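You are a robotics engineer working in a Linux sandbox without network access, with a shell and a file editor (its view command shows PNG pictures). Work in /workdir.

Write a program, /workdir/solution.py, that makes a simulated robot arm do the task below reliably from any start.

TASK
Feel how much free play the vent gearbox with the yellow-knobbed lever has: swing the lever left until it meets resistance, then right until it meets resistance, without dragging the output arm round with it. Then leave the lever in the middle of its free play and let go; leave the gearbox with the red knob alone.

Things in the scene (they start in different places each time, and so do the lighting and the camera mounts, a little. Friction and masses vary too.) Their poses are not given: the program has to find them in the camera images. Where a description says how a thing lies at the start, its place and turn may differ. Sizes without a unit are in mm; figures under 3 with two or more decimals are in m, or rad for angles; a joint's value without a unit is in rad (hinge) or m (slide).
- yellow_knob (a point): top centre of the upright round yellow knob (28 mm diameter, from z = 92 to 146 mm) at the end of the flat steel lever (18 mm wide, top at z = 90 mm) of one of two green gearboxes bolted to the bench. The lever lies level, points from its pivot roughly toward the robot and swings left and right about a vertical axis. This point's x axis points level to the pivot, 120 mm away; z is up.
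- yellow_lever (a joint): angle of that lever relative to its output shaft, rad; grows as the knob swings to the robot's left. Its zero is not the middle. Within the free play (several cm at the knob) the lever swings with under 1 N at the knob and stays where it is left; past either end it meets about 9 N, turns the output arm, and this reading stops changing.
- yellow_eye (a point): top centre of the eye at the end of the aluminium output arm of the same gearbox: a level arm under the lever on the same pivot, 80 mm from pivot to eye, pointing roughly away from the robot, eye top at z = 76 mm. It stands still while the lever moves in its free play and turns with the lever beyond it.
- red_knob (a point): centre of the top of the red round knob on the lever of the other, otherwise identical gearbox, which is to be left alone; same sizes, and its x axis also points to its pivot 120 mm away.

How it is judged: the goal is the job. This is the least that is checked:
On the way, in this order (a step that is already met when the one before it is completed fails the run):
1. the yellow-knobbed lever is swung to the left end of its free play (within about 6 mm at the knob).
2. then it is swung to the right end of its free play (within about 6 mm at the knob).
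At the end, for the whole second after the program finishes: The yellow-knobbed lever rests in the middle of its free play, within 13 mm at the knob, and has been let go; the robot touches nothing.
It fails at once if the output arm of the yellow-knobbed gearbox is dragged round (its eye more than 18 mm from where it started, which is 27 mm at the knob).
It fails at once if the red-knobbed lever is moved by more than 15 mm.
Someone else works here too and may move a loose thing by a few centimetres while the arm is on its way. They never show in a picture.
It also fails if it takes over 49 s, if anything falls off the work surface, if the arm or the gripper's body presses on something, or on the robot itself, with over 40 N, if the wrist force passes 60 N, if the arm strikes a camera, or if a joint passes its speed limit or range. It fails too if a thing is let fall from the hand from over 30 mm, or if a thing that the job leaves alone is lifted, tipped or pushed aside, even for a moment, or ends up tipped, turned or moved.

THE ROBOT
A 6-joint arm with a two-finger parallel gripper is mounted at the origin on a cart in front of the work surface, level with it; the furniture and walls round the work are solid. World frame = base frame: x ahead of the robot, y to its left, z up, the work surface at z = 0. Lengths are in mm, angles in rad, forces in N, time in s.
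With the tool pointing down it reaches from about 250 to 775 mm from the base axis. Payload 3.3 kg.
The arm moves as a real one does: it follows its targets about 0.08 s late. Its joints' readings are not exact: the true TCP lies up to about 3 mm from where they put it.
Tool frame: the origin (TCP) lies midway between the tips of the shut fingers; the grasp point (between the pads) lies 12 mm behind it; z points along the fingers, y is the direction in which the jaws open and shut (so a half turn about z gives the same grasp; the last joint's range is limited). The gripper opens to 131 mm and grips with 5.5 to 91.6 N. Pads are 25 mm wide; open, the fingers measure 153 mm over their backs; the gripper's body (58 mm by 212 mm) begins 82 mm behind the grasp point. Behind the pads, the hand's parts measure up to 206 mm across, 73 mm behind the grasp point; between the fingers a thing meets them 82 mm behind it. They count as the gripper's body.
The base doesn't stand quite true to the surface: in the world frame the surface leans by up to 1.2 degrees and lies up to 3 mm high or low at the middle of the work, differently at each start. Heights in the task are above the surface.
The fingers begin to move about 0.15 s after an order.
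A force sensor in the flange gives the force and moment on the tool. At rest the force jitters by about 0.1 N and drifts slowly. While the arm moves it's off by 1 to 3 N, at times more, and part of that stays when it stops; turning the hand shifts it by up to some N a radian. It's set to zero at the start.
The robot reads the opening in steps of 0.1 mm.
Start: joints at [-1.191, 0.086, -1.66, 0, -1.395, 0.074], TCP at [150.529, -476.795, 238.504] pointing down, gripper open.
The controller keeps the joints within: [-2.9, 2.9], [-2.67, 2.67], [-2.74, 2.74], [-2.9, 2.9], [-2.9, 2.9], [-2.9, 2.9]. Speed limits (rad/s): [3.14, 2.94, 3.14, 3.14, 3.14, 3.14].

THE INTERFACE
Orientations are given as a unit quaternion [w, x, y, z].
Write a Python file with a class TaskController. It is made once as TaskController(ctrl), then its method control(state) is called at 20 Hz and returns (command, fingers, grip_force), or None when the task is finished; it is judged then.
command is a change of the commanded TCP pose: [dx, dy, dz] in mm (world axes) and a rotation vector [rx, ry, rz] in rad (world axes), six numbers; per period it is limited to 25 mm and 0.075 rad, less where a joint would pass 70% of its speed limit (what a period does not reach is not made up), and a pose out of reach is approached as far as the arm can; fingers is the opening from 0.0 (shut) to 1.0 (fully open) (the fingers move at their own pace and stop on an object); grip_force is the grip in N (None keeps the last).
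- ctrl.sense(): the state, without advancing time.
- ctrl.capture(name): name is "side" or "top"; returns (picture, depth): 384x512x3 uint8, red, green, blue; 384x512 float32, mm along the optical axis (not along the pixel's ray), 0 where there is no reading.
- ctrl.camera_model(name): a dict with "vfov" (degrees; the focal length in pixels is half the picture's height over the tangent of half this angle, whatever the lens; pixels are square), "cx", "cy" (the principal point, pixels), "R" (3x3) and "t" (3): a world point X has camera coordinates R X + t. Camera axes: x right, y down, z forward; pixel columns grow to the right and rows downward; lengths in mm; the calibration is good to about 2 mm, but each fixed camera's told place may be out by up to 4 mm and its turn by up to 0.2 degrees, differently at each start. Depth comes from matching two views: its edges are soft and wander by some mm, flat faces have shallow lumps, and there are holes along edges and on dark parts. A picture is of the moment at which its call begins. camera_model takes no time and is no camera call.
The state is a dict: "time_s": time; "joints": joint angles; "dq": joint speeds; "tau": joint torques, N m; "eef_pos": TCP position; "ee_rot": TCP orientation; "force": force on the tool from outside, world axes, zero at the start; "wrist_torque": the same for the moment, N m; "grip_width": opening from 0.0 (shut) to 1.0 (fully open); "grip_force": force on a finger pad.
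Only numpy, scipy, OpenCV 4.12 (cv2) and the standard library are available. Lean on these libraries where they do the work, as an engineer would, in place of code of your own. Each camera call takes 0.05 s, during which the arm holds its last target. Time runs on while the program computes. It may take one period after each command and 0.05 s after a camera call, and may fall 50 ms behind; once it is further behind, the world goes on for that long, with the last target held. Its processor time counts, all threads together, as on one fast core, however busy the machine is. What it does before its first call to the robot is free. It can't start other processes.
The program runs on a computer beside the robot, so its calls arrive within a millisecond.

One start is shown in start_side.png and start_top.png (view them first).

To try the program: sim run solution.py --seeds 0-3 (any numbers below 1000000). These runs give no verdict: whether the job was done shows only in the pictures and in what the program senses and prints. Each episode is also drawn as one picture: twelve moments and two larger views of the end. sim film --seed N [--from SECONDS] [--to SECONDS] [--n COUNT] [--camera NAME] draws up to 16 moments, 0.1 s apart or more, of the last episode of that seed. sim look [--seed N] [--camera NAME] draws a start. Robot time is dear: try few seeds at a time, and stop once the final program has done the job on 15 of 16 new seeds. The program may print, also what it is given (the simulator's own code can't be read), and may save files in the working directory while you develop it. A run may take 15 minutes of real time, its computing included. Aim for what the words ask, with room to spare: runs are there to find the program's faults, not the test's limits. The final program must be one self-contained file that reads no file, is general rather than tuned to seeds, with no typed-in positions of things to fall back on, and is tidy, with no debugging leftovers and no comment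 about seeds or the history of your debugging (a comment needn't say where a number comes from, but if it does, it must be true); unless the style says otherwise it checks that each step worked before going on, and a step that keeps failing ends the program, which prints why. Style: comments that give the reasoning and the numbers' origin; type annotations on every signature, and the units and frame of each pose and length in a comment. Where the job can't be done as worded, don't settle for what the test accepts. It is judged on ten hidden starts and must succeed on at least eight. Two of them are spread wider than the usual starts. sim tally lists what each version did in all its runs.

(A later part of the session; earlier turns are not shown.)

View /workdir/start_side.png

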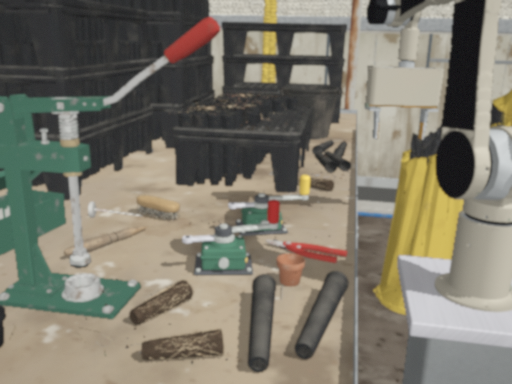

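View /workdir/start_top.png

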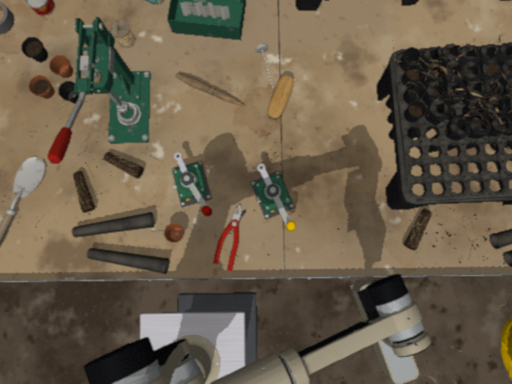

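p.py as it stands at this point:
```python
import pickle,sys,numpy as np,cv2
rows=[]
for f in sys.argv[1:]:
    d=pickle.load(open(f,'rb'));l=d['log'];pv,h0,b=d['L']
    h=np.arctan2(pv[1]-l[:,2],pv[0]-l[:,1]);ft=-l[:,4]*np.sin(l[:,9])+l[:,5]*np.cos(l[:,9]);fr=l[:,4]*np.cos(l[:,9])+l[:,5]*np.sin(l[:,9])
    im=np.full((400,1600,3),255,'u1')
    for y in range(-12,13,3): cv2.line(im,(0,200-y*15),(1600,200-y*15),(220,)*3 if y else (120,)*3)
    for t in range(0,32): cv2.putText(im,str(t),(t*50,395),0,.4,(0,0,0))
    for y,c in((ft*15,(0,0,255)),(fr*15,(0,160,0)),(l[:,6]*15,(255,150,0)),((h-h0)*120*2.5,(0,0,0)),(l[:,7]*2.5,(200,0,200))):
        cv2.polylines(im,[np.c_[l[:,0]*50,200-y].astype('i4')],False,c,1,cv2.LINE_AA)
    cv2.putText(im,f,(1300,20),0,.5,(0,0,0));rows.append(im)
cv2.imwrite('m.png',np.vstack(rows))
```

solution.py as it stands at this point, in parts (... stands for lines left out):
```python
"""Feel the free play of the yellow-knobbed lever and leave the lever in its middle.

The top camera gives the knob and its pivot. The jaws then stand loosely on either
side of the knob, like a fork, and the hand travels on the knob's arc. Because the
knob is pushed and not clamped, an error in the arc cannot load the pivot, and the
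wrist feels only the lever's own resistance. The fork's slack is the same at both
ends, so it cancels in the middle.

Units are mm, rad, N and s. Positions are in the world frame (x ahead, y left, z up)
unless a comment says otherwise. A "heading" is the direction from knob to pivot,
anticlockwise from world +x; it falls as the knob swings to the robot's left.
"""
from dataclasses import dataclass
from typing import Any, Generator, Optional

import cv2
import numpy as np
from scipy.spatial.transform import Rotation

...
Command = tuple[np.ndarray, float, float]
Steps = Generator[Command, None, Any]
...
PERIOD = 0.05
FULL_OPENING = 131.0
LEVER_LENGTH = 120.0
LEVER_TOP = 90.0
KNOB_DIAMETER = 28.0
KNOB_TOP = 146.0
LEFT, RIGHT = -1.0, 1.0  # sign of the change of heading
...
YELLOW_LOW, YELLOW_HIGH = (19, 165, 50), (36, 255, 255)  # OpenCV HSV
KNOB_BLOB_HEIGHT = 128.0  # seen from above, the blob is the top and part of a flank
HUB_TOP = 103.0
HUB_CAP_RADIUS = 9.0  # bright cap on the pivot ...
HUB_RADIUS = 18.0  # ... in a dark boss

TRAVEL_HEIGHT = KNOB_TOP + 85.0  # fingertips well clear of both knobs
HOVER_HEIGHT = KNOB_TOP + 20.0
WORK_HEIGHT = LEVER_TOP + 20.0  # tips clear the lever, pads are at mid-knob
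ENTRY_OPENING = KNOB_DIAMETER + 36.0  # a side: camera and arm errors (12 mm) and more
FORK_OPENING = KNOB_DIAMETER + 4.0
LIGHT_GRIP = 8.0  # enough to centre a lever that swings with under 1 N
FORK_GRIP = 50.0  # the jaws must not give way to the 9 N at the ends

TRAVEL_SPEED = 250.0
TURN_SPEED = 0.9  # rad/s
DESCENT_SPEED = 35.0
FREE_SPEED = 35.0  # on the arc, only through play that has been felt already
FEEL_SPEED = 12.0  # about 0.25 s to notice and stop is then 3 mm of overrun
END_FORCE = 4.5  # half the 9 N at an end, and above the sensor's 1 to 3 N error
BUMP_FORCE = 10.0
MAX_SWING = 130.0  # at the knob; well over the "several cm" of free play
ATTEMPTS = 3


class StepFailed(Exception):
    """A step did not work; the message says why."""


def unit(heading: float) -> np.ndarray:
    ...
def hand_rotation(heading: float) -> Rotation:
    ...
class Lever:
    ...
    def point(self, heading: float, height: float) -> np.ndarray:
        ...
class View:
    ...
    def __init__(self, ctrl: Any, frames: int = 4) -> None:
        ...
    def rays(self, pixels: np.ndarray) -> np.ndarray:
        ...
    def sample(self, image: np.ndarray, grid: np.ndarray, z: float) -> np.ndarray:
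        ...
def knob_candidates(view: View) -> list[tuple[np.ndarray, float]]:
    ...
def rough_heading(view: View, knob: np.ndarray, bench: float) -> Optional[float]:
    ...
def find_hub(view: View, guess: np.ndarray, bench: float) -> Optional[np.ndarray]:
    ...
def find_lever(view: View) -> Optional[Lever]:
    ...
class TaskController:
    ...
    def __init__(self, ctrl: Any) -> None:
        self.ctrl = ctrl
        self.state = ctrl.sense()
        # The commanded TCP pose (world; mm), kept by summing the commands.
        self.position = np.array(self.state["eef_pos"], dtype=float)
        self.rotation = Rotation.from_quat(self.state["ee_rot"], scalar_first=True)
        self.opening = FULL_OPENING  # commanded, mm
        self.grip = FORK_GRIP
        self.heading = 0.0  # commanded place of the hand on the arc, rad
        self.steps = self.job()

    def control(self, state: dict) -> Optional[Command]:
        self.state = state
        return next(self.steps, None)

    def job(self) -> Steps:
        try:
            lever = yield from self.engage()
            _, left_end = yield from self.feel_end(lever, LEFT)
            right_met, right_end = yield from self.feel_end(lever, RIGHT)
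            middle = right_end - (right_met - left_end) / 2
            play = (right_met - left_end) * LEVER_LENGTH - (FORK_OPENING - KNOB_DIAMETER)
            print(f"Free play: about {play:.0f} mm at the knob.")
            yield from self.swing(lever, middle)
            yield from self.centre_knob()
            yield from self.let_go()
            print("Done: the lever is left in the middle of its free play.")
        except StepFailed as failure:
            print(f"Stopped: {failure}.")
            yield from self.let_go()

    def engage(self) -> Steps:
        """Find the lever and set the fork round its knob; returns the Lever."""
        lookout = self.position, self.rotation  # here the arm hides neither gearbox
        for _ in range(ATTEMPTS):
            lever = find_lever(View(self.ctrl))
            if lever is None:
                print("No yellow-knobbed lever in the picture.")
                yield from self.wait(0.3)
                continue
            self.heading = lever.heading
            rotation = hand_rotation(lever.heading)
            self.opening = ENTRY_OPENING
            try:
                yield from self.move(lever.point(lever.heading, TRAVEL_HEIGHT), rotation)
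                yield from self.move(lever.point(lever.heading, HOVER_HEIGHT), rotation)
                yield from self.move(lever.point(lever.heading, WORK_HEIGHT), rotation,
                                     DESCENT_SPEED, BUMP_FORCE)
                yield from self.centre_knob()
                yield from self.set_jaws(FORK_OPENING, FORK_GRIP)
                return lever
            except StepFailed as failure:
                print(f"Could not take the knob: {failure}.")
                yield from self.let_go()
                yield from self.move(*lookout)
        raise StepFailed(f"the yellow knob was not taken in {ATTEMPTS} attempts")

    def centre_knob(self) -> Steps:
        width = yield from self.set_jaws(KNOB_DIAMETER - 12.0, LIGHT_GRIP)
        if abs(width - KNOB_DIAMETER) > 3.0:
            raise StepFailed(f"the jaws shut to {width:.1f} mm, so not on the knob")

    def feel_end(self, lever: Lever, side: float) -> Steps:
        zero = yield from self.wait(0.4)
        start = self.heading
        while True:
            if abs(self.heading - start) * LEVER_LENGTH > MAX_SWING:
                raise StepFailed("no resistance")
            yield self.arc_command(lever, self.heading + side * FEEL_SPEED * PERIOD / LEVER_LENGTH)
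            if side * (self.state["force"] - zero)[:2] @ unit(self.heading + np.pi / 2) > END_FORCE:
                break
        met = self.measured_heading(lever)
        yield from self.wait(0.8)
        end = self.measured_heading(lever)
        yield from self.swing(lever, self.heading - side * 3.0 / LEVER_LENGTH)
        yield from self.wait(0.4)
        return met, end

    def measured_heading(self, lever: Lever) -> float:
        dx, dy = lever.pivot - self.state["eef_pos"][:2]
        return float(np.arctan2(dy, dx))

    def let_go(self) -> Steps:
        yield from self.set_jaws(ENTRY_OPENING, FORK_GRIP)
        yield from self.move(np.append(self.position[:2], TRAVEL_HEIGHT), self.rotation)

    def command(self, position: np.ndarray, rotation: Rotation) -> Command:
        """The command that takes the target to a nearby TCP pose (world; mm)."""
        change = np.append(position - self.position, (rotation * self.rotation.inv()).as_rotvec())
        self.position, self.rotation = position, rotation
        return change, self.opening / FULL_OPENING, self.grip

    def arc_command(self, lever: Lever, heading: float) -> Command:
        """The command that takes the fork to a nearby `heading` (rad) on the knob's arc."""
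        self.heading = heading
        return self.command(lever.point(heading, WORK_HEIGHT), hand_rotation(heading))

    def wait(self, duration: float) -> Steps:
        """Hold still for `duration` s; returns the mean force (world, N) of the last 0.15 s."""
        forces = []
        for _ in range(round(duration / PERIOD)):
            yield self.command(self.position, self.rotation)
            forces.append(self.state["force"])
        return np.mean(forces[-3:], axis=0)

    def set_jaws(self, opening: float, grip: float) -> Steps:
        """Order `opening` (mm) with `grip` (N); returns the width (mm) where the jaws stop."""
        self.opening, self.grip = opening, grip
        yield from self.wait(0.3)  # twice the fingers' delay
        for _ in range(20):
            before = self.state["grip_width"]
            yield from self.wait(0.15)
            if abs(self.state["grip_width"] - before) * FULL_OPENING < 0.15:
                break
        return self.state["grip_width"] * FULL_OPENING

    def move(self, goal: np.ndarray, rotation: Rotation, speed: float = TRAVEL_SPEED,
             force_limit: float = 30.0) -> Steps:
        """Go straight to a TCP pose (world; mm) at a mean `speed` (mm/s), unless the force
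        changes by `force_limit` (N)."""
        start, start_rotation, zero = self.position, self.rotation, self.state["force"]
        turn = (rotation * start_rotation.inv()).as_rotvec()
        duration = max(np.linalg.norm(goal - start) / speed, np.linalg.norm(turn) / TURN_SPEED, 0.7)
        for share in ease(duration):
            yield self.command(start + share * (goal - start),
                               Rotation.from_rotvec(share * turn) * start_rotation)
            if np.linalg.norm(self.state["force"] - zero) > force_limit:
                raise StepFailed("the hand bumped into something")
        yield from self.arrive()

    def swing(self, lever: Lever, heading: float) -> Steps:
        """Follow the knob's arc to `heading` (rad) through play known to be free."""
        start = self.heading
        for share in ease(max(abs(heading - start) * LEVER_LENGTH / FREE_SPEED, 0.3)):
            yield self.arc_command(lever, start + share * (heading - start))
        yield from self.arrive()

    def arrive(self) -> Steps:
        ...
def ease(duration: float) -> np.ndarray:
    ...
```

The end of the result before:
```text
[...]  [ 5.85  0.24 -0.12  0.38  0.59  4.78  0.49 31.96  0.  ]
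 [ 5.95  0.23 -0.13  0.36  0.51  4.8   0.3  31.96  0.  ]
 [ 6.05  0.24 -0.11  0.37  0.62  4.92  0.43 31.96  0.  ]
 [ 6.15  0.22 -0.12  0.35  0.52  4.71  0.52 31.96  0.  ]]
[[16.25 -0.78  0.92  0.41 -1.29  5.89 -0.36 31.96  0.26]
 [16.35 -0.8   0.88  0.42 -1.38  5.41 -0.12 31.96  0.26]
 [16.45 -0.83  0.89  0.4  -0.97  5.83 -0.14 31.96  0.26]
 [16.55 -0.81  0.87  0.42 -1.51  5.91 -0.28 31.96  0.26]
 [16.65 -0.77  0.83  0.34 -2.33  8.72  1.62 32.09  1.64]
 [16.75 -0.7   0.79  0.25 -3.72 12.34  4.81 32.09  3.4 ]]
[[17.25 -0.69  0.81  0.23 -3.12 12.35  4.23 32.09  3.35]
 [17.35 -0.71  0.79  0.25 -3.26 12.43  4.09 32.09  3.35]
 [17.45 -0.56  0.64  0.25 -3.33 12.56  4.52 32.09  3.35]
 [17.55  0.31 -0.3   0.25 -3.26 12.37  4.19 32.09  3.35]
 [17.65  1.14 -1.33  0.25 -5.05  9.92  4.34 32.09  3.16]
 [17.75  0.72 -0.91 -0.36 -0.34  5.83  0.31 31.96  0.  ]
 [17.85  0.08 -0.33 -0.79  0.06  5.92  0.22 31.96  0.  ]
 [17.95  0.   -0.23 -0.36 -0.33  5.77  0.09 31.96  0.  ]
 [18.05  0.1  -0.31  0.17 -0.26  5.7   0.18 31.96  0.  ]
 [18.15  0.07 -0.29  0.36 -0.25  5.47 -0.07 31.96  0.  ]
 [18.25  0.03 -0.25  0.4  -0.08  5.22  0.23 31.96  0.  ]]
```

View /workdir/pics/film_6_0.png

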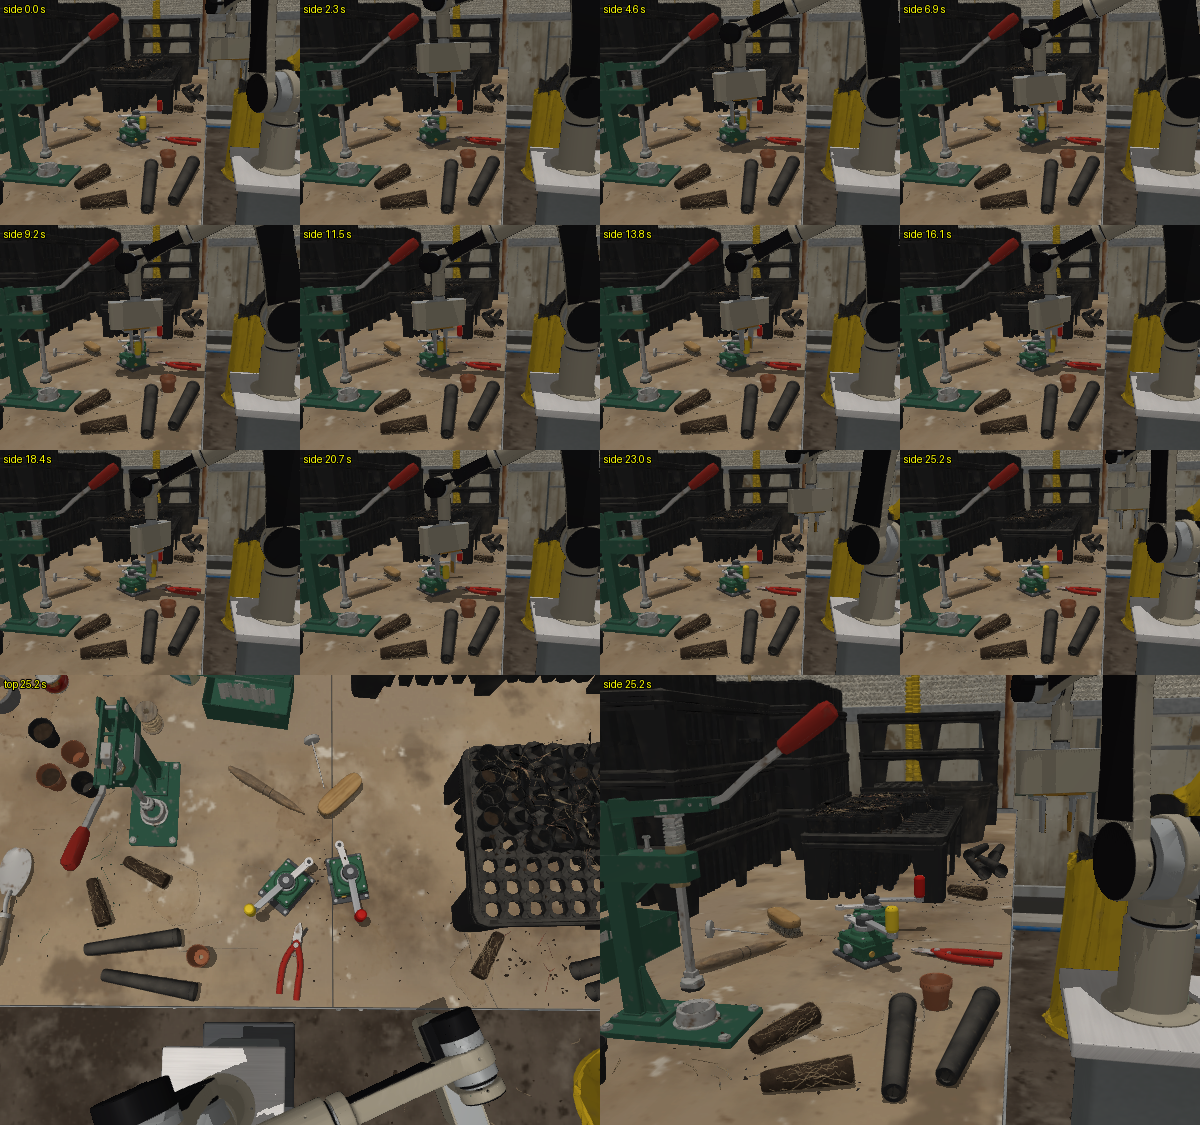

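```bash
cd /workdir; cat > ed.py <<'E'
s=open('solution.py').read()
def between(a,b,new):
    global s
    i=s.index(a);j=s.index(b,i);s=s[:i]+new+s[j:]
s=s.replace("wrist feels only the lever's own","hand feels only the lever's own")
s=s.replace("from dataclasses","from collections import deque\nfrom dataclasses")
between("HOVER_HEIGHT =","ATTEMPTS =",'''HOVER_HEIGHT = KNOB_TOP + 15.0  # more than the camera's and the arm's height errors
WORK_HEIGHT = LEVER_TOP + 20.0  # tips clear the lever, pads are at mid-knob
ENTRY_OPENING = KNOB_DIAMETER + 36.0  # 18 a side; camera and arm errors sum to about 14
FORK_SLACK = 4.0  # so that only one pad touches the knob at a time
LIGHT_GRIP = 6.0  # enough to centre a lever that swings with under 1 N
FORK_GRIP = 30.0  # the jaws must not give way to the 9 N at the ends
UNLOAD = 8.0  # travel that takes the load off an end: twice the arm's flex and backlash

# Speeds are in mm/s unless stated.
TRAVEL_SPEED = 250.0
TURN_SPEED = 0.9  # rad/s; an eased move then peaks below the 0.075 rad a period allowed
DESCENT_SPEED = 15.0  # slow enough to stop if a finger lands on the knob
FREE_SPEED = 30.0  # on the arc, where the play is known to be free
FEEL_SPEED = 10.0  # about 0.2 s to notice and stop is then 2 mm of overrun

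END_FORCE = 3.0  # on a pad: three times the free lever's 1 N, a third of an end's 9 N
WRIST_STEP = 4.5  # half an end's 9 N, and above the wrist sensor's 1 to 3 N error
BUMP_FORCE = 7.0  # on the way down, where nothing should touch
TRAVEL_FORCE = 25.0  # above the wrist sensor's error in fast moves, below the 40 N limit
MIN_PLAY, MAX_PLAY = 10.0, 150.0  # at the knob; generous bounds on "several cm"
''')
between("    def control(","    def command(",'''    def control(self, state: dict) -> Optional[Command]:
        """The next command, or None when the job has ended."""
        self.state = state
        try:
            return next(self.steps, None)
        except StepFailed as failure:
            print(f"Stopped: {failure}.")
            return None

    def job(self) -> Steps:
        """Take the knob, work the lever, and let go whether or not that went well."""
        lever = yield from self.engage()
        try:
            yield from self.centre_lever(lever)
        except StepFailed:
            yield from self.let_go()
            raise
        yield from self.let_go()
        print("Done: the lever is left in the middle of its free play.")

    def engage(self) -> Steps:
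        """Find the lever and set the fork round its knob; returns the Lever."""
        lookout = self.position, self.rotation  # here the arm hides neither gearbox
        for _ in range(ATTEMPTS):
            lever = find_lever(View(self.ctrl))
            if lever is None:
                print("No yellow-knobbed lever in the picture.")
                yield from self.wait(0.3)
                continue
            try:
                yield from self.take_knob(lever)
                return lever
            except StepFailed as failure:
                # The lever may have been moved since the picture, so look again.
                print(f"Could not take the knob: {failure}.")
                yield from self.let_go()
                yield from self.move(*lookout)
        raise StepFailed(f"the yellow knob was not taken in {ATTEMPTS} attempts")

    def take_knob(self, lever: Lever) -> Steps:
        """Come down round the knob and narrow the jaws to a fork that carries no load."""
        self.heading, self.opening = lever.heading, ENTRY_OPENING
        rotation = hand_rotation(lever.heading)
        yield from self.move(lever.point(lever.heading, TRAVEL_HEIGHT), rotation)
        yield from self.move(lever.point(lever.heading, HOVER_HEIGHT), rotation)
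        yield from self.move(lever.point(lever.heading, WORK_HEIGHT), rotation,
                             DESCENT_SPEED, BUMP_FORCE)
        untouched = self.wrist_push()
        yield from self.pinch_knob()
        yield from self.set_jaws(KNOB_DIAMETER + FORK_SLACK)
        self.grip = FORK_GRIP
        if self.pad_push() > END_FORCE / 2:
            # The lever lay so near an end that the fork presses it there: give way.
            side = np.sign(untouched - self.wrist_push())
            yield from self.swing(lever, self.heading + side * UNLOAD / LEVER_LENGTH)
            if self.pad_push() > END_FORCE / 2:
                raise StepFailed("the knob stays pressed against a finger")

    def centre_lever(self, lever: Lever) -> Steps:
        """Feel the left end, then the right end, and bring the knob midway."""
        start = self.heading
        left = yield from self.feel_end(lever, LEFT)
        yield from self.swing(lever, max(start, left + UNLOAD / LEVER_LENGTH))
        right = yield from self.feel_end(lever, RIGHT)
        play = (right - left) * LEVER_LENGTH - FORK_SLACK
        if play < MIN_PLAY:
            raise StepFailed(f"the ends are only {play:.0f} mm apart, so the lever is jammed")
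        print(f"Free play: about {play:.0f} mm at the knob.")
        yield from self.swing(lever, (left + right) / 2)
        yield from self.pinch_knob()  # takes up the slack by which the knob trails

    def feel_end(self, lever: Lever, side: float) -> Steps:
        """Creep to `side` until the lever resists; returns the hand's heading there, rad.

        The pad decides, because its reading does not drift. A step in the wrist force
        stops the hand too, so that a contact off the pad cannot drag anything along.
        """
        name = "left" if side == LEFT else "right"
        start = self.heading
        recent = deque([self.wrist_push()], maxlen=30)  # 1.5 s: follows drift, not a step
        for _ in range(ATTEMPTS):
            while True:
                if abs(self.heading - start) * LEVER_LENGTH > MAX_PLAY:
                    raise StepFailed(f"no resistance within {MAX_PLAY:.0f} mm to the {name}")
                step = side * FEEL_SPEED * PERIOD / LEVER_LENGTH
                yield self.arc_command(lever, self.heading + step)
                wrist_step = side * (self.wrist_push() - np.median(recent))
                if self.pad_push() > END_FORCE or wrist_step > WRIST_STEP:
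                    break
                recent.append(self.wrist_push())
            # A true end goes on pushing back on the still hand; a jolt does not.
            yield from self.wait(0.3)
            if self.pad_push() > END_FORCE:
                dx, dy = lever.pivot - self.state["eef_pos"][:2]
                heading = float(np.arctan2(dy, dx))
                print(f"The {name} end resists with {self.pad_push():.1f} N, "
                      f"{abs(heading - lever.heading) * LEVER_LENGTH:.0f} mm from the start.")
                return heading
        raise StepFailed(f"the resistance to the {name} never held on the pad")

    def pinch_knob(self) -> Steps:
        """Shut lightly on the knob, which centres it and proves that it is there."""
        width = yield from self.set_jaws(KNOB_DIAMETER / 2)
        if abs(width - KNOB_DIAMETER) > FORK_SLACK:
            raise StepFailed(f"the jaws shut to {width:.1f} mm, so not on the knob")

    def let_go(self) -> Steps:
        """Open the jaws and rise straight up, clear of the knob."""
        width = yield from self.set_jaws(ENTRY_OPENING)
        if width < ENTRY_OPENING - FORK_SLACK:
            raise StepFailed(f"the jaws opened to only {width:.1f} mm")
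        yield from self.move(np.append(self.position[:2], TRAVEL_HEIGHT), self.rotation)

    def pad_push(self) -> float:
        """Force (N) on the one pad that touches; the grip reading shows half of it."""
        return 2 * float(self.state["grip_force"])

    def wrist_push(self) -> float:
        """Force (N) that the hand exerts along the arc to the right, plus the sensor's bias."""
        return float(self.state["force"][:2] @ unit(self.heading + np.pi / 2))

''')
between("    def wait(","        yield from self.wait(0.3)  # twice",'''    def wait(self, duration: float) -> Steps:
        """Hold the target for `duration` s."""
        for _ in range(round(duration / PERIOD)):
            yield self.command(self.position, self.rotation)

    def set_jaws(self, opening: float) -> Steps:
        """Move the jaws gently to `opening` (mm); returns the width (mm) where they stop."""
        self.opening, self.grip = opening, LIGHT_GRIP
''')
s=s.replace("force_limit: float = 30.0","force_limit: float = TRAVEL_FORCE")
s=s.replace('''force_limit:
                raise StepFailed("the hand''','''force_limit:
                # The target runs ahead of the arm: pull it back (by up to 10 mm) at once.
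                back = start - self.position
                back *= 10.0 / max(np.linalg.norm(back), 10.0)
                yield self.command(self.position + back, self.rotation)
                raise StepFailed("the hand''')
s=s.replace("        self.grip = FORK_GRIP\n        self.heading = 0.0","        self.grip = LIGHT_GRIP\n        self.heading = 0.0")
open('solution.py','w').write(s)
E
python3 ed.py; rm vision_part.py motion_part.py; cat solution.py log_part.py > dev.py
cat > chk.py <<'E'
# camera check of logged runs: eye shift, and final lever heading against the commanded middle
import pickle,sys,numpy as np,cv2
from solution import *
class C:
    def __init__(s,d): s.d=d;s.i=0
    def camera_model(s,n): return s.d[n+'m']
    def capture(s,n): s.i+=1; return s.d[n][s.i%len(s.d[n])]
for f in sys.argv[1:]:
    d=pickle.load(open(f,'rb'));a,b=[View(C(d['pics'][k])) for k in 'ab'];A,B=find_lever(a),find_lever(b)
    h=A.heading+np.arange(-.7,.7,.002);g=A.pivot+unit(h).T[:,None]*np.arange(50,90.)[None,:,None]
    pa,pb=[v.sample(v.picture[...,2],g,A.bench+76) for v in(a,b)]
    sh=(cv2.matchTemplate(pb,pa[100:-100],cv2.TM_CCOEFF_NORMED).argmax()-100)*.002*80
    print(f,'eye shift %.1f mm; seen minus commanded middle %.1f mm'%(sh,(B.heading-d['log'][-1,9])*120))
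E
sim run dev.py --seeds 2-3
# fault injection: first picture is wrong by 36 mm (finger lands on knob), second by 15 mm toward the near end
cat dev.py - > fault.py <<'E'
_f=find_lever;_off=[0.30,-0.125,0]
def find_lever(v):
    L=_f(v);L.heading+=_off.pop(0);return L
E
python3 chk.py data/r_*; sim run fault.py --seeds 0; python3 chk.py data/r_-198*;python3 p.py data/r_-192* data/r_-200* data/r_-198*
```

View /workdir/m.png

```text
seed 2: ran (24.3 s)
  peaks (forces smoothed over 0.04 s; joint_speed as a share of its limit): {'wrist_N': 10.3, 'joint_speed': 0.31}
  printed:
    The left end resists with 8.7 N, 29 mm from the start.
    The right end resists with 7.1 N, 44 mm from the start.
    Free play: about 70 mm at the knob.
    Done: the lever is left in the middle of its free play.
    job time 20.7
    log -192.91
seed 3: ran (24.8 s)
  peaks (forces smoothed over 0.04 s; joint_speed as a share of its limit): {'wrist_N': 7.93, 'joint_speed': 0.28}
  printed:
    The left end resists with 6.6 N, 47 mm from the start.
    The right end resists with 6.3 N, 29 mm from the start.
    Free play: about 72 mm at the knob.
    Done: the lever is left in the middle of its free play.
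    job time 21.45
    log -200.20
seed 2 drawn, picture: /workdir/pics/film_8_2.png
seed 3 drawn, picture: /workdir/pics/film_8_3.png
2 run
data/r_-192.91.pkl eye shift 0.0 mm; seen minus commanded middle -3.9 mm
data/r_-198.08.pkl eye shift 0.0 mm; seen minus commanded middle -4.5 mm
data/r_-200.20.pkl eye shift 0.0 mm; seen minus commanded middle 3.6 mm
data/r_-206.36.pkl eye shift 0.0 mm; seen minus commanded middle -2.9 mm
seed 0: ran (31.75 s)
  peaks (forces smoothed over 0.04 s; joint_speed as a share of its limit): {'wrist_N': 21.33, 'joint_speed': 0.3}
  printed:
    Could not take the knob: the hand bumped into something.
    The left end resists with 8.5 N, 2 mm from the start.
    The right end resists with 5.3 N, 72 mm from the start.
    Free play: about 70 mm at the knob.
    Done: the lever is left in the middle of its free play.
    job time 28.05
    log -198.08
seed 0 drawn, picture: /workdir/pics/film_9_0.png
1 run
data/r_-198.08.pkl eye shift 0.0 mm; seen minus commanded middle -5.8 mm
```

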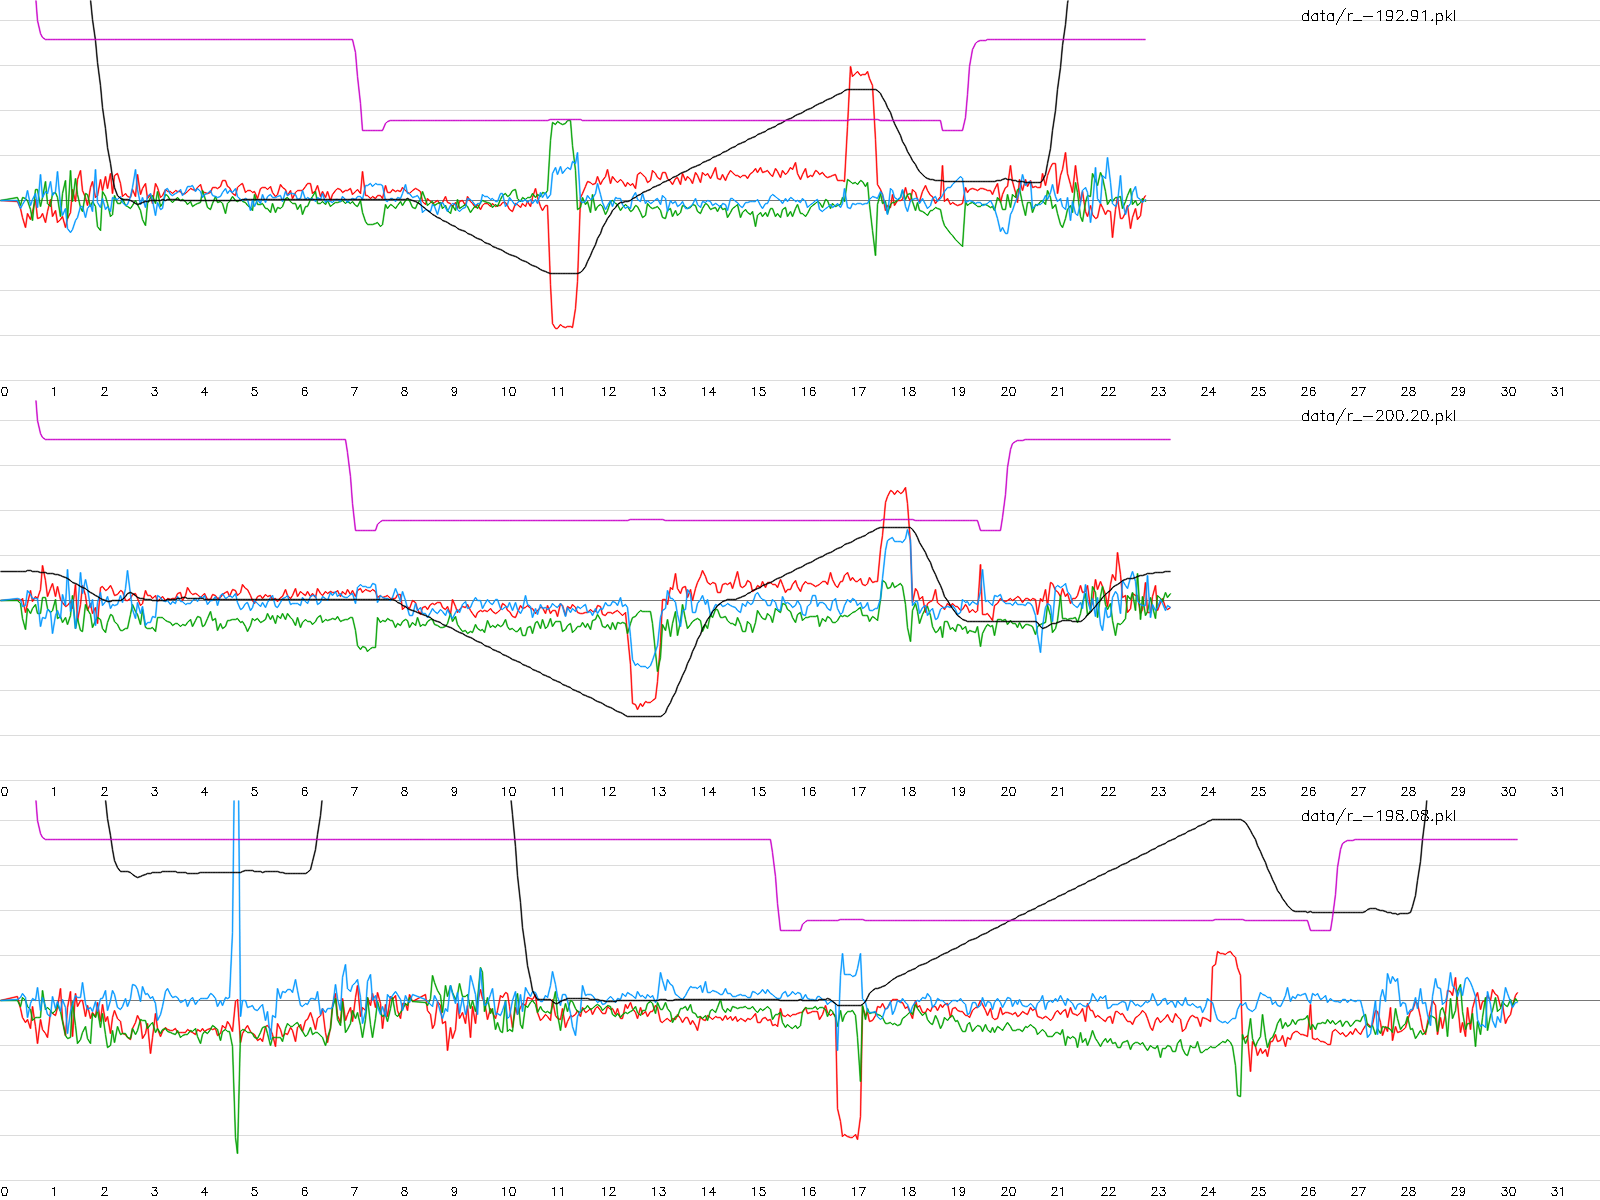

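```bash
cd /workdir; sed 's/^    h=A.heading/    b.picture=np.roll(b.picture,1,1)\n&/' chk.py > chk2.py; python3 chk2.py data/r_-200*; sed -n '20,66p;160,400p' solution.py; sim run solution.py --seeds 100-105
```

```text
data/r_-200.20.pkl eye shift -3.2 mm; seen minus commanded middle 3.6 mm

# TCP change (mm and rotation vector in rad, world axes), opening 0..1, grip in N.
Command = tuple[np.ndarray, float, float]
Steps = Generator[Command, None, Any]

# From the task description. Heights are above the bench.
PERIOD = 0.05
FULL_OPENING = 131.0
LEVER_LENGTH = 120.0
LEVER_TOP = 90.0
KNOB_DIAMETER = 28.0
KNOB_TOP = 146.0
LEFT, RIGHT = -1.0, 1.0  # sign of the change of heading

# Read off the camera images. Heights are above the bench.
YELLOW_LOW, YELLOW_HIGH = (19, 165, 50), (36, 255, 255)  # OpenCV HSV
KNOB_BLOB_HEIGHT = 128.0  # seen from above, the blob is the top and part of a flank
HUB_TOP = 103.0
HUB_CAP_RADIUS = 9.0  # bright cap on the pivot ...
HUB_RADIUS = 18.0  # ... in a dark boss

TRAVEL_HEIGHT = KNOB_TOP + 85.0  # fingertips well clear of both knobs
HOVER_HEIGHT = KNOB_TOP + 15.0  # more than the camera's and the arm's height errors
WORK_HEIGHT = LEVER_TOP + 20.0  # tips clear the lever, pads are at mid-knob
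ENTRY_OPENING = KNOB_DIAMETER + 36.0  # 18 a side; camera and arm errors sum to about 14
FORK_SLACK = 4.0  # so that only one pad touches the knob at a time
LIGHT_GRIP = 6.0  # enough to centre a lever that swings with under 1 N
FORK_GRIP = 30.0  # the jaws must not give way to the 9 N at the ends
UNLOAD = 8.0  # travel that takes the load off an end: twice the arm's flex and backlash

# Speeds are in mm/s unless stated.
TRAVEL_SPEED = 250.0
TURN_SPEED = 0.9  # rad/s; an eased move then peaks below the 0.075 rad a period allowed
DESCENT_SPEED = 15.0  # slow enough to stop if a finger lands on the knob
FREE_SPEED = 30.0  # on the arc, where the play is known to be free
FEEL_SPEED = 10.0  # about 0.2 s to notice and stop is then 2 mm of overrun

END_FORCE = 3.0  # on a pad: three times the free lever's 1 N, a third of an end's 9 N
WRIST_STEP = 4.5  # half an end's 9 N, and above the wrist sensor's 1 to 3 N error
BUMP_FORCE = 7.0  # on the way down, where nothing should touch
TRAVEL_FORCE = 25.0  # above the wrist sensor's error in fast moves, below the 40 N limit
MIN_PLAY, MAX_PLAY = 10.0, 150.0  # at the knob; generous bounds on "several cm"
ATTEMPTS = 3


class StepFailed(Exception):
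    """A step did not work; the message says why."""
    grey = cv2.cvtColor(view.picture, cv2.COLOR_RGB2GRAY)
    patch = view.sample(grey, guess + offsets, bench + HUB_TOP)
    radius = np.hypot(*np.mgrid[-half:half + 1, -half:half + 1])
    template = cv2.GaussianBlur(np.float32(radius < HUB_CAP_RADIUS), (0, 0), 2.5)
    match = cv2.matchTemplate(patch, template, cv2.TM_CCOEFF_NORMED,
                              mask=np.uint8(radius <= HUB_RADIUS))
    _, best, _, (column, row) = cv2.minMaxLoc(match)
    return guess + offsets[row + half, column + half] if best > 0.5 else None


def find_lever(view: View) -> Optional[Lever]:
    """The yellow knob that has a bar and, a lever's length away, a hub."""
    for knob, bench in knob_candidates(view):
        heading = rough_heading(view, knob, bench)
        if heading is None:
            continue
        hub = find_hub(view, knob + LEVER_LENGTH * unit(heading), bench)
        if hub is None or abs(np.linalg.norm(hub - knob) - LEVER_LENGTH) > 12.0:
            continue
        heading = float(np.arctan2(hub[1] - knob[1], hub[0] - knob[0]))
        # Knob and hub each place the pivot; take the mean of the two.
        return Lever((hub + knob + LEVER_LENGTH * unit(heading)) / 2, heading, bench)
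    return None


class TaskController:
    """Runs the job as a generator that yields one command per period."""

    def __init__(self, ctrl: Any) -> None:
        self.ctrl = ctrl
        self.state = ctrl.sense()
        # The commanded TCP pose (world; mm), kept by summing the commands.
        self.position = np.array(self.state["eef_pos"], dtype=float)
        self.rotation = Rotation.from_quat(self.state["ee_rot"], scalar_first=True)
        self.opening = FULL_OPENING  # commanded, mm
        self.grip = LIGHT_GRIP
        self.heading = 0.0  # commanded place of the hand on the arc, rad
        self.steps = self.job()

    def control(self, state: dict) -> Optional[Command]:
        """The next command, or None when the job has ended."""
        self.state = state
        try:
            return next(self.steps, None)
        except StepFailed as failure:
            print(f"Stopped: {failure}.")
            return None

    def job(self) -> Steps:
        """Take the knob, work the lever, and let go whether or not that went well."""
        lever = yield from self.engage()
        try:
            yield from self.centre_lever(lever)
        except StepFailed:
            yield from self.let_go()
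            raise
        yield from self.let_go()
        print("Done: the lever is left in the middle of its free play.")

    def engage(self) -> Steps:
        """Find the lever and set the fork round its knob; returns the Lever."""
        lookout = self.position, self.rotation  # here the arm hides neither gearbox
        for _ in range(ATTEMPTS):
            lever = find_lever(View(self.ctrl))
            if lever is None:
                print("No yellow-knobbed lever in the picture.")
                yield from self.wait(0.3)
                continue
            try:
                yield from self.take_knob(lever)
                return lever
            except StepFailed as failure:
                # The lever may have been moved since the picture, so look again.
                print(f"Could not take the knob: {failure}.")
                yield from self.let_go()
                yield from self.move(*lookout)
        raise StepFailed(f"the yellow knob was not taken in {ATTEMPTS} attempts")

    def take_knob(self, lever: Lever) -> Steps:
        """Come down round the knob and narrow the jaws to a fork that carries no load."""
        self.heading, self.opening = lever.heading, ENTRY_OPENING
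        rotation = hand_rotation(lever.heading)
        yield from self.move(lever.point(lever.heading, TRAVEL_HEIGHT), rotation)
        yield from self.move(lever.point(lever.heading, HOVER_HEIGHT), rotation)
        yield from self.move(lever.point(lever.heading, WORK_HEIGHT), rotation,
                             DESCENT_SPEED, BUMP_FORCE)
        untouched = self.wrist_push()
        yield from self.pinch_knob()
        yield from self.set_jaws(KNOB_DIAMETER + FORK_SLACK)
        self.grip = FORK_GRIP
        if self.pad_push() > END_FORCE / 2:
            # The lever lay so near an end that the fork presses it there: give way.
            side = np.sign(untouched - self.wrist_push())
            yield from self.swing(lever, self.heading + side * UNLOAD / LEVER_LENGTH)
            if self.pad_push() > END_FORCE / 2:
                raise StepFailed("the knob stays pressed against a finger")

    def centre_lever(self, lever: Lever) -> Steps:
        """Feel the left end, then the right end, and bring the knob midway."""
        start = self.heading
        left = yield from self.feel_end(lever, LEFT)
        yield from self.swing(lever, max(start, left + UNLOAD / LEVER_LENGTH))
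        right = yield from self.feel_end(lever, RIGHT)
        play = (right - left) * LEVER_LENGTH - FORK_SLACK
        if play < MIN_PLAY:
            raise StepFailed(f"the ends are only {play:.0f} mm apart, so the lever is jammed")
        print(f"Free play: about {play:.0f} mm at the knob.")
        yield from self.swing(lever, (left + right) / 2)
        yield from self.pinch_knob()  # takes up the slack by which the knob trails

    def feel_end(self, lever: Lever, side: float) -> Steps:
        """Creep to `side` until the lever resists; returns the hand's heading there, rad.

        The pad decides, because its reading does not drift. A step in the wrist force
        stops the hand too, so that a contact off the pad cannot drag anything along.
        """
        name = "left" if side == LEFT else "right"
        start = self.heading
        recent = deque([self.wrist_push()], maxlen=30)  # 1.5 s: follows drift, not a step
        for _ in range(ATTEMPTS):
            while True:
                if abs(self.heading - start) * LEVER_LENGTH > MAX_PLAY:
                    raise StepFailed(f"no resistance within {MAX_PLAY:.0f} mm to the {name}")
                step = side * FEEL_SPEED * PERIOD / LEVER_LENGTH
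                yield self.arc_command(lever, self.heading + step)
                wrist_step = side * (self.wrist_push() - np.median(recent))
                if self.pad_push() > END_FORCE or wrist_step > WRIST_STEP:
                    break
                recent.append(self.wrist_push())
            # A true end goes on pushing back on the still hand; a jolt does not.
            yield from self.wait(0.3)
            if self.pad_push() > END_FORCE:
                dx, dy = lever.pivot - self.state["eef_pos"][:2]
                heading = float(np.arctan2(dy, dx))
                print(f"The {name} end resists with {self.pad_push():.1f} N, "
                      f"{abs(heading - lever.heading) * LEVER_LENGTH:.0f} mm from the start.")
                return heading
        raise StepFailed(f"the resistance to the {name} never held on the pad")

    def pinch_knob(self) -> Steps:
        """Shut lightly on the knob, which centres it and proves that it is there."""
        width = yield from self.set_jaws(KNOB_DIAMETER / 2)
        if abs(width - KNOB_DIAMETER) > FORK_SLACK:
            raise StepFailed(f"the jaws shut to {width:.1f} mm, so not on the knob")

    def let_go(self) -> Steps:
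        """Open the jaws and rise straight up, clear of the knob."""
        width = yield from self.set_jaws(ENTRY_OPENING)
        if width < ENTRY_OPENING - FORK_SLACK:
            raise StepFailed(f"the jaws opened to only {width:.1f} mm")
        yield from self.move(np.append(self.position[:2], TRAVEL_HEIGHT), self.rotation)

    def pad_push(self) -> float:
        """Force (N) on the one pad that touches; the grip reading shows half of it."""
        return 2 * float(self.state["grip_force"])

    def wrist_push(self) -> float:
        """Force (N) that the hand exerts along the arc to the right, plus the sensor's bias."""
        return float(self.state["force"][:2] @ unit(self.heading + np.pi / 2))

    def command(self, position: np.ndarray, rotation: Rotation) -> Command:
        """The command that takes the target to a nearby TCP pose (world; mm)."""
        change = np.append(position - self.position, (rotation * self.rotation.inv()).as_rotvec())
        self.position, self.rotation = position, rotation
        return change, self.opening / FULL_OPENING, self.grip

    def arc_command(self, lever: Lever, heading: float) -> Command:
        """The command that takes the fork to a nearby `heading` (rad) on the knob's arc."""
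        self.heading = heading
        return self.command(lever.point(heading, WORK_HEIGHT), hand_rotation(heading))

    def wait(self, duration: float) -> Steps:
        """Hold the target for `duration` s."""
        for _ in range(round(duration / PERIOD)):
            yield self.command(self.position, self.rotation)

    def set_jaws(self, opening: float) -> Steps:
        """Move the jaws gently to `opening` (mm); returns the width (mm) where they stop."""
        self.opening, self.grip = opening, LIGHT_GRIP
        yield from self.wait(0.3)  # twice the fingers' delay
        for _ in range(20):
            before = self.state["grip_width"]
            yield from self.wait(0.15)
            if abs(self.state["grip_width"] - before) * FULL_OPENING < 0.15:
                break
        return self.state["grip_width"] * FULL_OPENING

    def move(self, goal: np.ndarray, rotation: Rotation, speed: float = TRAVEL_SPEED,
             force_limit: float = TRAVEL_FORCE) -> Steps:
        """Go straight to a TCP pose (world; mm) at a mean `speed` (mm/s), unless the force
        changes by `force_limit` (N)."""
        start, start_rotation, zero = self.position, self.rotation, self.state["force"]
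        turn = (rotation * start_rotation.inv()).as_rotvec()
        duration = max(np.linalg.norm(goal - start) / speed, np.linalg.norm(turn) / TURN_SPEED, 0.7)
        for share in ease(duration):
            yield self.command(start + share * (goal - start),
                               Rotation.from_rotvec(share * turn) * start_rotation)
            if np.linalg.norm(self.state["force"] - zero) > force_limit:
                # The target runs ahead of the arm: pull it back (by up to 10 mm) at once.
                back = start - self.position
                back *= 10.0 / max(np.linalg.norm(back), 10.0)
                yield self.command(self.position + back, self.rotation)
                raise StepFailed("the hand bumped into something")
        yield from self.arrive()

    def swing(self, lever: Lever, heading: float) -> Steps:
        """Follow the knob's arc to `heading` (rad) through play known to be free."""
        start = self.heading
        for share in ease(max(abs(heading - start) * LEVER_LENGTH / FREE_SPEED, 0.3)):
            yield self.arc_command(lever, start + share * (heading - start))
        yield from self.arrive()

    def arrive(self) -> Steps:
        """Let the arm catch up with its target, and check that it does."""
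        for _ in range(5):
            yield from self.wait(0.15)
            if np.linalg.norm(self.state["eef_pos"] - self.position) < 3.0:
                return
        raise StepFailed("the arm did not reach its target")


def ease(duration: float) -> np.ndarray:
    """Share of a move done after each period, starting and ending gently; `duration` in s."""
    return (1 - np.cos(np.linspace(0, np.pi, int(np.ceil(duration / PERIOD)) + 1)[1:])) / 2
seed 100: ran (22.45 s)
  peaks (forces smoothed over 0.04 s; joint_speed as a share of its limit): {'wrist_N': 5.97, 'joint_speed': 0.33}
  printed:
    The left end resists with 4.7 N, 20 mm from the start.
    The right end resists with 4.8 N, 57 mm from the start.
    Free play: about 73 mm at the knob.
    Done: the lever is left in the middle of its free play.
seed 101: ran (21.8 s)
  peaks (forces smoothed over 0.04 s; joint_speed as a share of its limit): {'wrist_N': 9.36, 'joint_speed': 0.23}
  printed:
    The left end resists with 8.4 N, 24 mm from the start.
    The right end resists with 6.2 N, 51 mm from the start.
    Free play: about 71 mm at the knob.
    Done: the lever is left in the middle of its free play.
seed 102: ran (22.9 s)
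  peaks (forces smoothed over 0.04 s; joint_speed as a share of its limit): {'wrist_N': 6.47, 'joint_speed': 0.31}
  printed:
    The left end resists with 5.2 N, 55 mm from the start.
    The right end resists with 6.0 N, 17 mm from the start.
    Free play: about 68 mm at the knob.
    Done: the lever is left in the middle of its free play.
seed 103: ran (21.65 s)
  peaks (forces smoothed over 0.04 s; joint_speed as a share of its limit): {'wrist_N': 7.94, 'joint_speed': 0.23}
  printed:
    The left end resists with 6.3 N, 32 mm from the start.
    The right end resists with 6.6 N, 42 mm from the start.
    Free play: about 70 mm at the knob.
    Done: the lever is left in the middle of its free play.
seed 104: ran (24.0 s)
  peaks (forces smoothed over 0.04 s; joint_speed as a share of its limit): {'wrist_N': 7.88, 'joint_speed': 0.35}
  printed:
    The left end resists with 5.5 N, 62 mm from the start.
    The right end resists with 5.2 N, 17 mm from the start.
    Free play: about 74 mm at the knob.
    Done: the lever is left in the middle of its free play.
seed 105: ran (22.1 s)
  peaks (forces smoothed over 0.04 s; joint_speed as a share of its limit): {'wrist_N': 7.43, 'joint_speed': 0.32}
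  printed:
    The left end resists with 6.3 N, 29 mm from the start.
    The right end resists with 6.6 N, 43 mm from the start.
    Free play: about 68 mm at the knob.
    Done: the lever is left in the middle of its free play.
seed 100 drawn, picture: /workdir/pics/film_15_100.png
seed 101 drawn, picture: /workdir/pics/film_15_101.png
seed 102 drawn, picture: /workdir/pics/film_15_102.png
seed 103 drawn, picture: /workdir/pics/film_15_103.png
seed 104 drawn, picture: /workdir/pics/film_15_104.png
seed 105 drawn, picture: /workdir/pics/film_15_105.png
6 run
```

```bash
cd /workdir; sim run solution.py --seeds 106-115 | grep -v drawn; sim tally; python3 -c "
import cv2,glob,numpy as np
t=[]
for s in range(100,116):
    i=cv2.imread(glob.glob(f'pics/film_*_{s}.png')[0])[790:1000,160:440];i=cv2.resize(i,None,fx=1.5,fy=1.5,interpolation=cv2.INTER_CUBIC);cv2.putText(i,str(s),(5,20),0,.7,(255,255,255),2);t.append(i)
cv2.imwrite('m.png',np.vstack([np.hstack(t[k:k+4]) for k in range(0,16,4)]))"
```

View /workdir/m.png

```text
seed 106: ran (22.05 s)
  peaks (forces smoothed over 0.04 s; joint_speed as a share of its limit): {'wrist_N': 7.95, 'joint_speed': 0.24}
  printed:
    The left end resists with 5.5 N, 34 mm from the start.
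    The right end resists with 6.6 N, 42 mm from the start.
    Free play: about 72 mm at the knob.
    Done: the lever is left in the middle of its free play.
seed 107: ran (22.75 s)
  peaks (forces smoothed over 0.04 s; joint_speed as a share of its limit): {'wrist_N': 8.02, 'joint_speed': 0.32}
  printed:
    The left end resists with 6.0 N, 52 mm from the start.
    The right end resists with 6.6 N, 21 mm from the start.
    Free play: about 70 mm at the knob.
    Done: the lever is left in the middle of its free play.
seed 108: ran (22.5 s)
  peaks (forces smoothed over 0.04 s; joint_speed as a share of its limit): {'wrist_N': 5.98, 'joint_speed': 0.3}
  printed:
    The left end resists with 5.9 N, 38 mm from the start.
    The right end resists with 4.5 N, 37 mm from the start.
    Free play: about 71 mm at the knob.
    Done: the lever is left in the middle of its free play.
seed 109: ran (21.0 s)
  peaks (forces smoothed over 0.04 s; joint_speed as a share of its limit): {'wrist_N': 7.58, 'joint_speed': 0.26}
  printed:
    The left end resists with 7.4 N, 20 mm from the start.
    The right end resists with 6.1 N, 55 mm from the start.
    Free play: about 71 mm at the knob.
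    Done: the lever is left in the middle of its free play.
seed 110: ran (22.6 s)
  peaks (forces smoothed over 0.04 s; joint_speed as a share of its limit): {'wrist_N': 9.03, 'joint_speed': 0.22}
  printed:
    The left end resists with 6.5 N, 38 mm from the start.
    The right end resists with 6.2 N, 41 mm from the start.
    Free play: about 75 mm at the knob.
    Done: the lever is left in the middle of its free play.
seed 111: ran (23.0 s)
  peaks (forces smoothed over 0.04 s; joint_speed as a share of its limit): {'wrist_N': 7.95, 'joint_speed': 0.32}
  printed:
    The left end resists with 6.0 N, 48 mm from the start.
    The right end resists with 6.3 N, 27 mm from the start.
    Free play: about 71 mm at the knob.
    Done: the lever is left in the middle of its free play.
seed 112: ran (23.4 s)
  peaks (forces smoothed over 0.04 s; joint_speed as a share of its limit): {'wrist_N': 9.11, 'joint_speed': 0.33}
  printed:
    The left end resists with 6.9 N, 56 mm from the start.
    The right end resists with 6.2 N, 20 mm from the start.
    Free play: about 72 mm at the knob.
    Done: the lever is left in the middle of its free play.
seed 113: ran (22.2 s)
  peaks (forces smoothed over 0.04 s; joint_speed as a share of its limit): {'wrist_N': 9.44, 'joint_speed': 0.34}
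  printed:
    The left end resists with 9.0 N, 35 mm from the start.
    The right end resists with 8.0 N, 37 mm from the start.
    Free play: about 68 mm at the knob.
    Done: the lever is left in the middle of its free play.
seed 114: ran (23.1 s)
  peaks (forces smoothed over 0.04 s; joint_speed as a share of its limit): {'wrist_N': 7.25, 'joint_speed': 0.3}
  printed:
    The left end resists with 5.2 N, 59 mm from the start.
    The right end resists with 4.9 N, 20 mm from the start.
    Free play: about 75 mm at the knob.
    Done: the lever is left in the middle of its free play.
seed 115: ran (22.6 s)
  peaks (forces smoothed over 0.04 s; joint_speed as a share of its limit): {'wrist_N': 12.57, 'joint_speed': 0.26}
  printed:
    The left end resists with 5.6 N, 57 mm from the start.
    The right end resists with 9.0 N, 20 mm from the start.
    Free play: about 72 mm at the knob.
    Done: the lever is left in the middle of its free play.
10 run
version 1, grab.py: 4 runs, on seeds 0-3; peak wrist force 0 N, highest fall 0 mm, largest shift of a thing to be left alone 0 mm
version 2, dev.py: 2 runs, on seeds 0-1; peak wrist force 10 N, highest fall 0 mm, largest shift of a thing to be left alone 0 mm
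version 3, dev.py: 2 runs, on seeds 2-3; peak wrist force 10 N, highest fall 0 mm, largest shift of a thing to be left alone 0 mm
version 4, fault.py: 1 runs, on seeds 0; peak wrist force 21 N, highest fall 0 mm, largest shift of a thing to be left alone 0 mm
version 5, solution.py as it stands: 16 runs, on seeds 100-115; peak wrist force 13 N, highest fall 0 mm, largest shift of a thing to be left alone 0 mm
```

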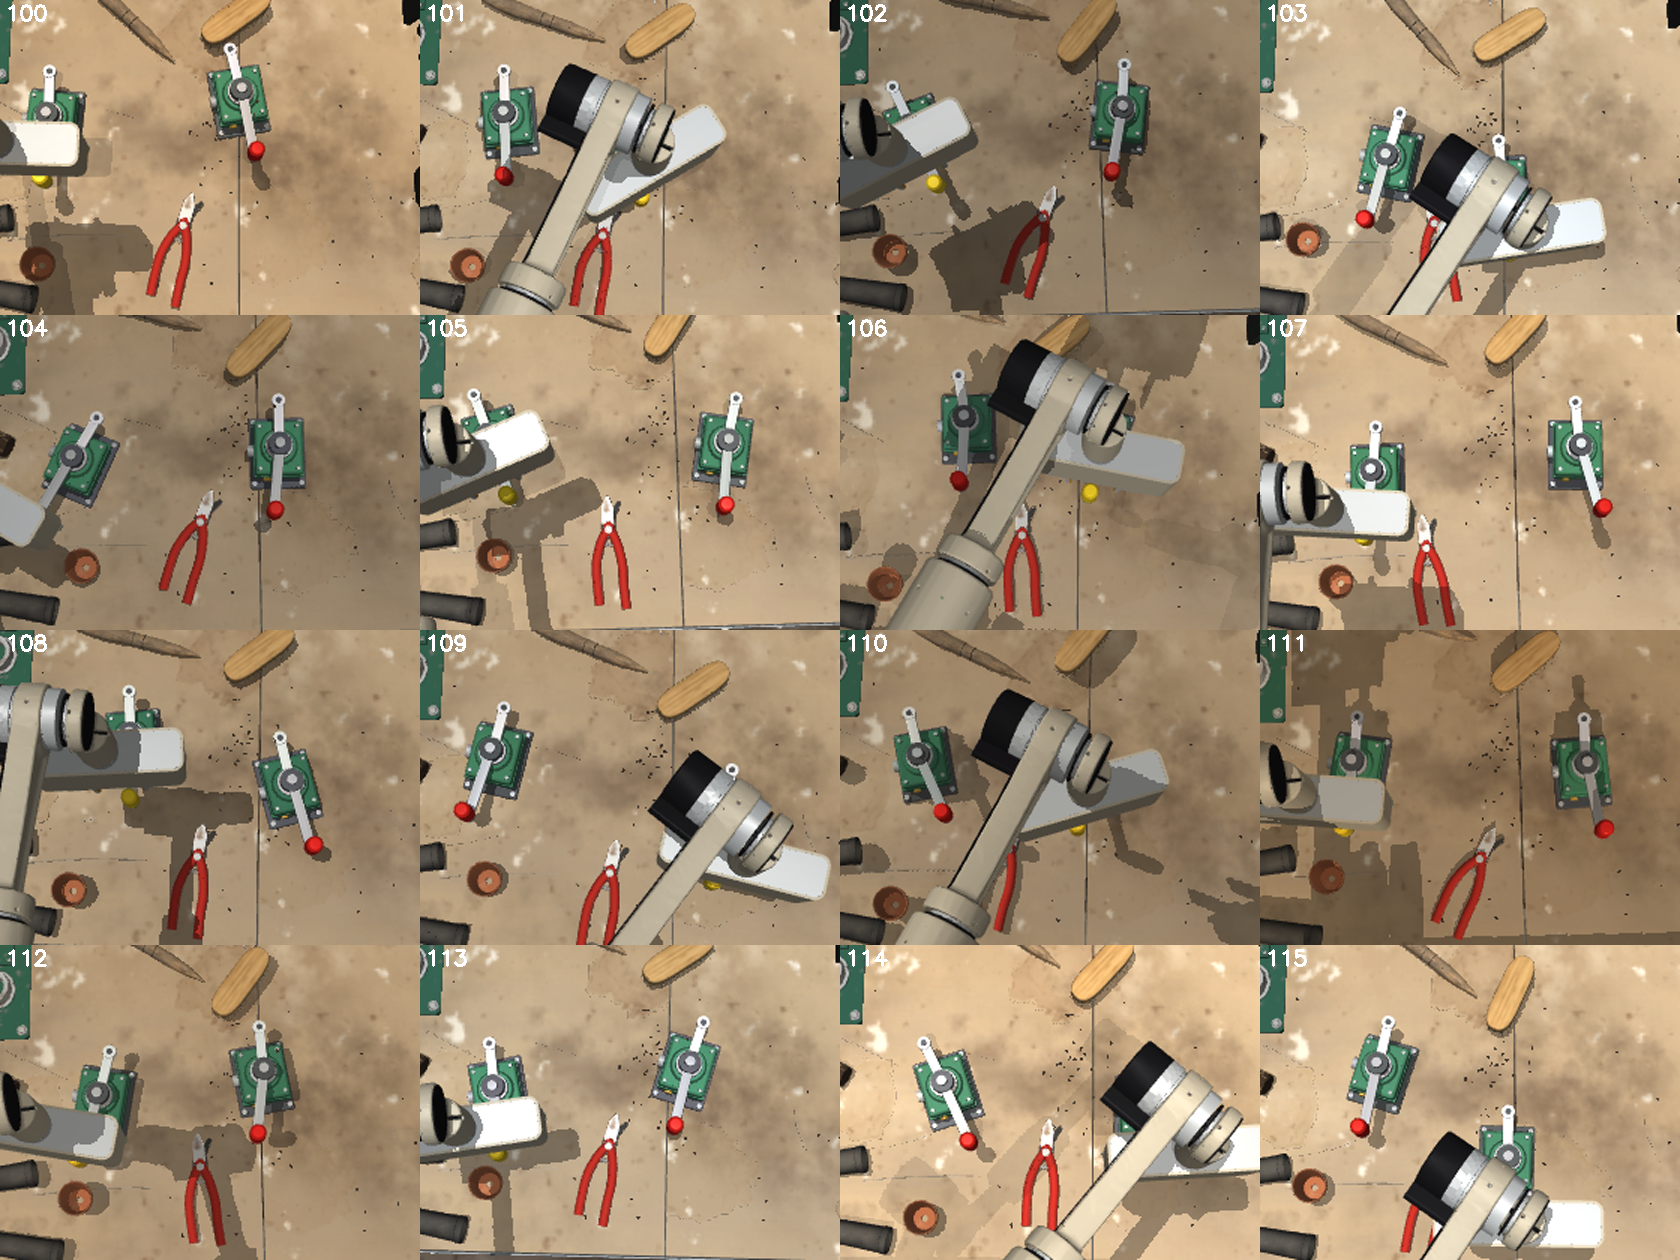

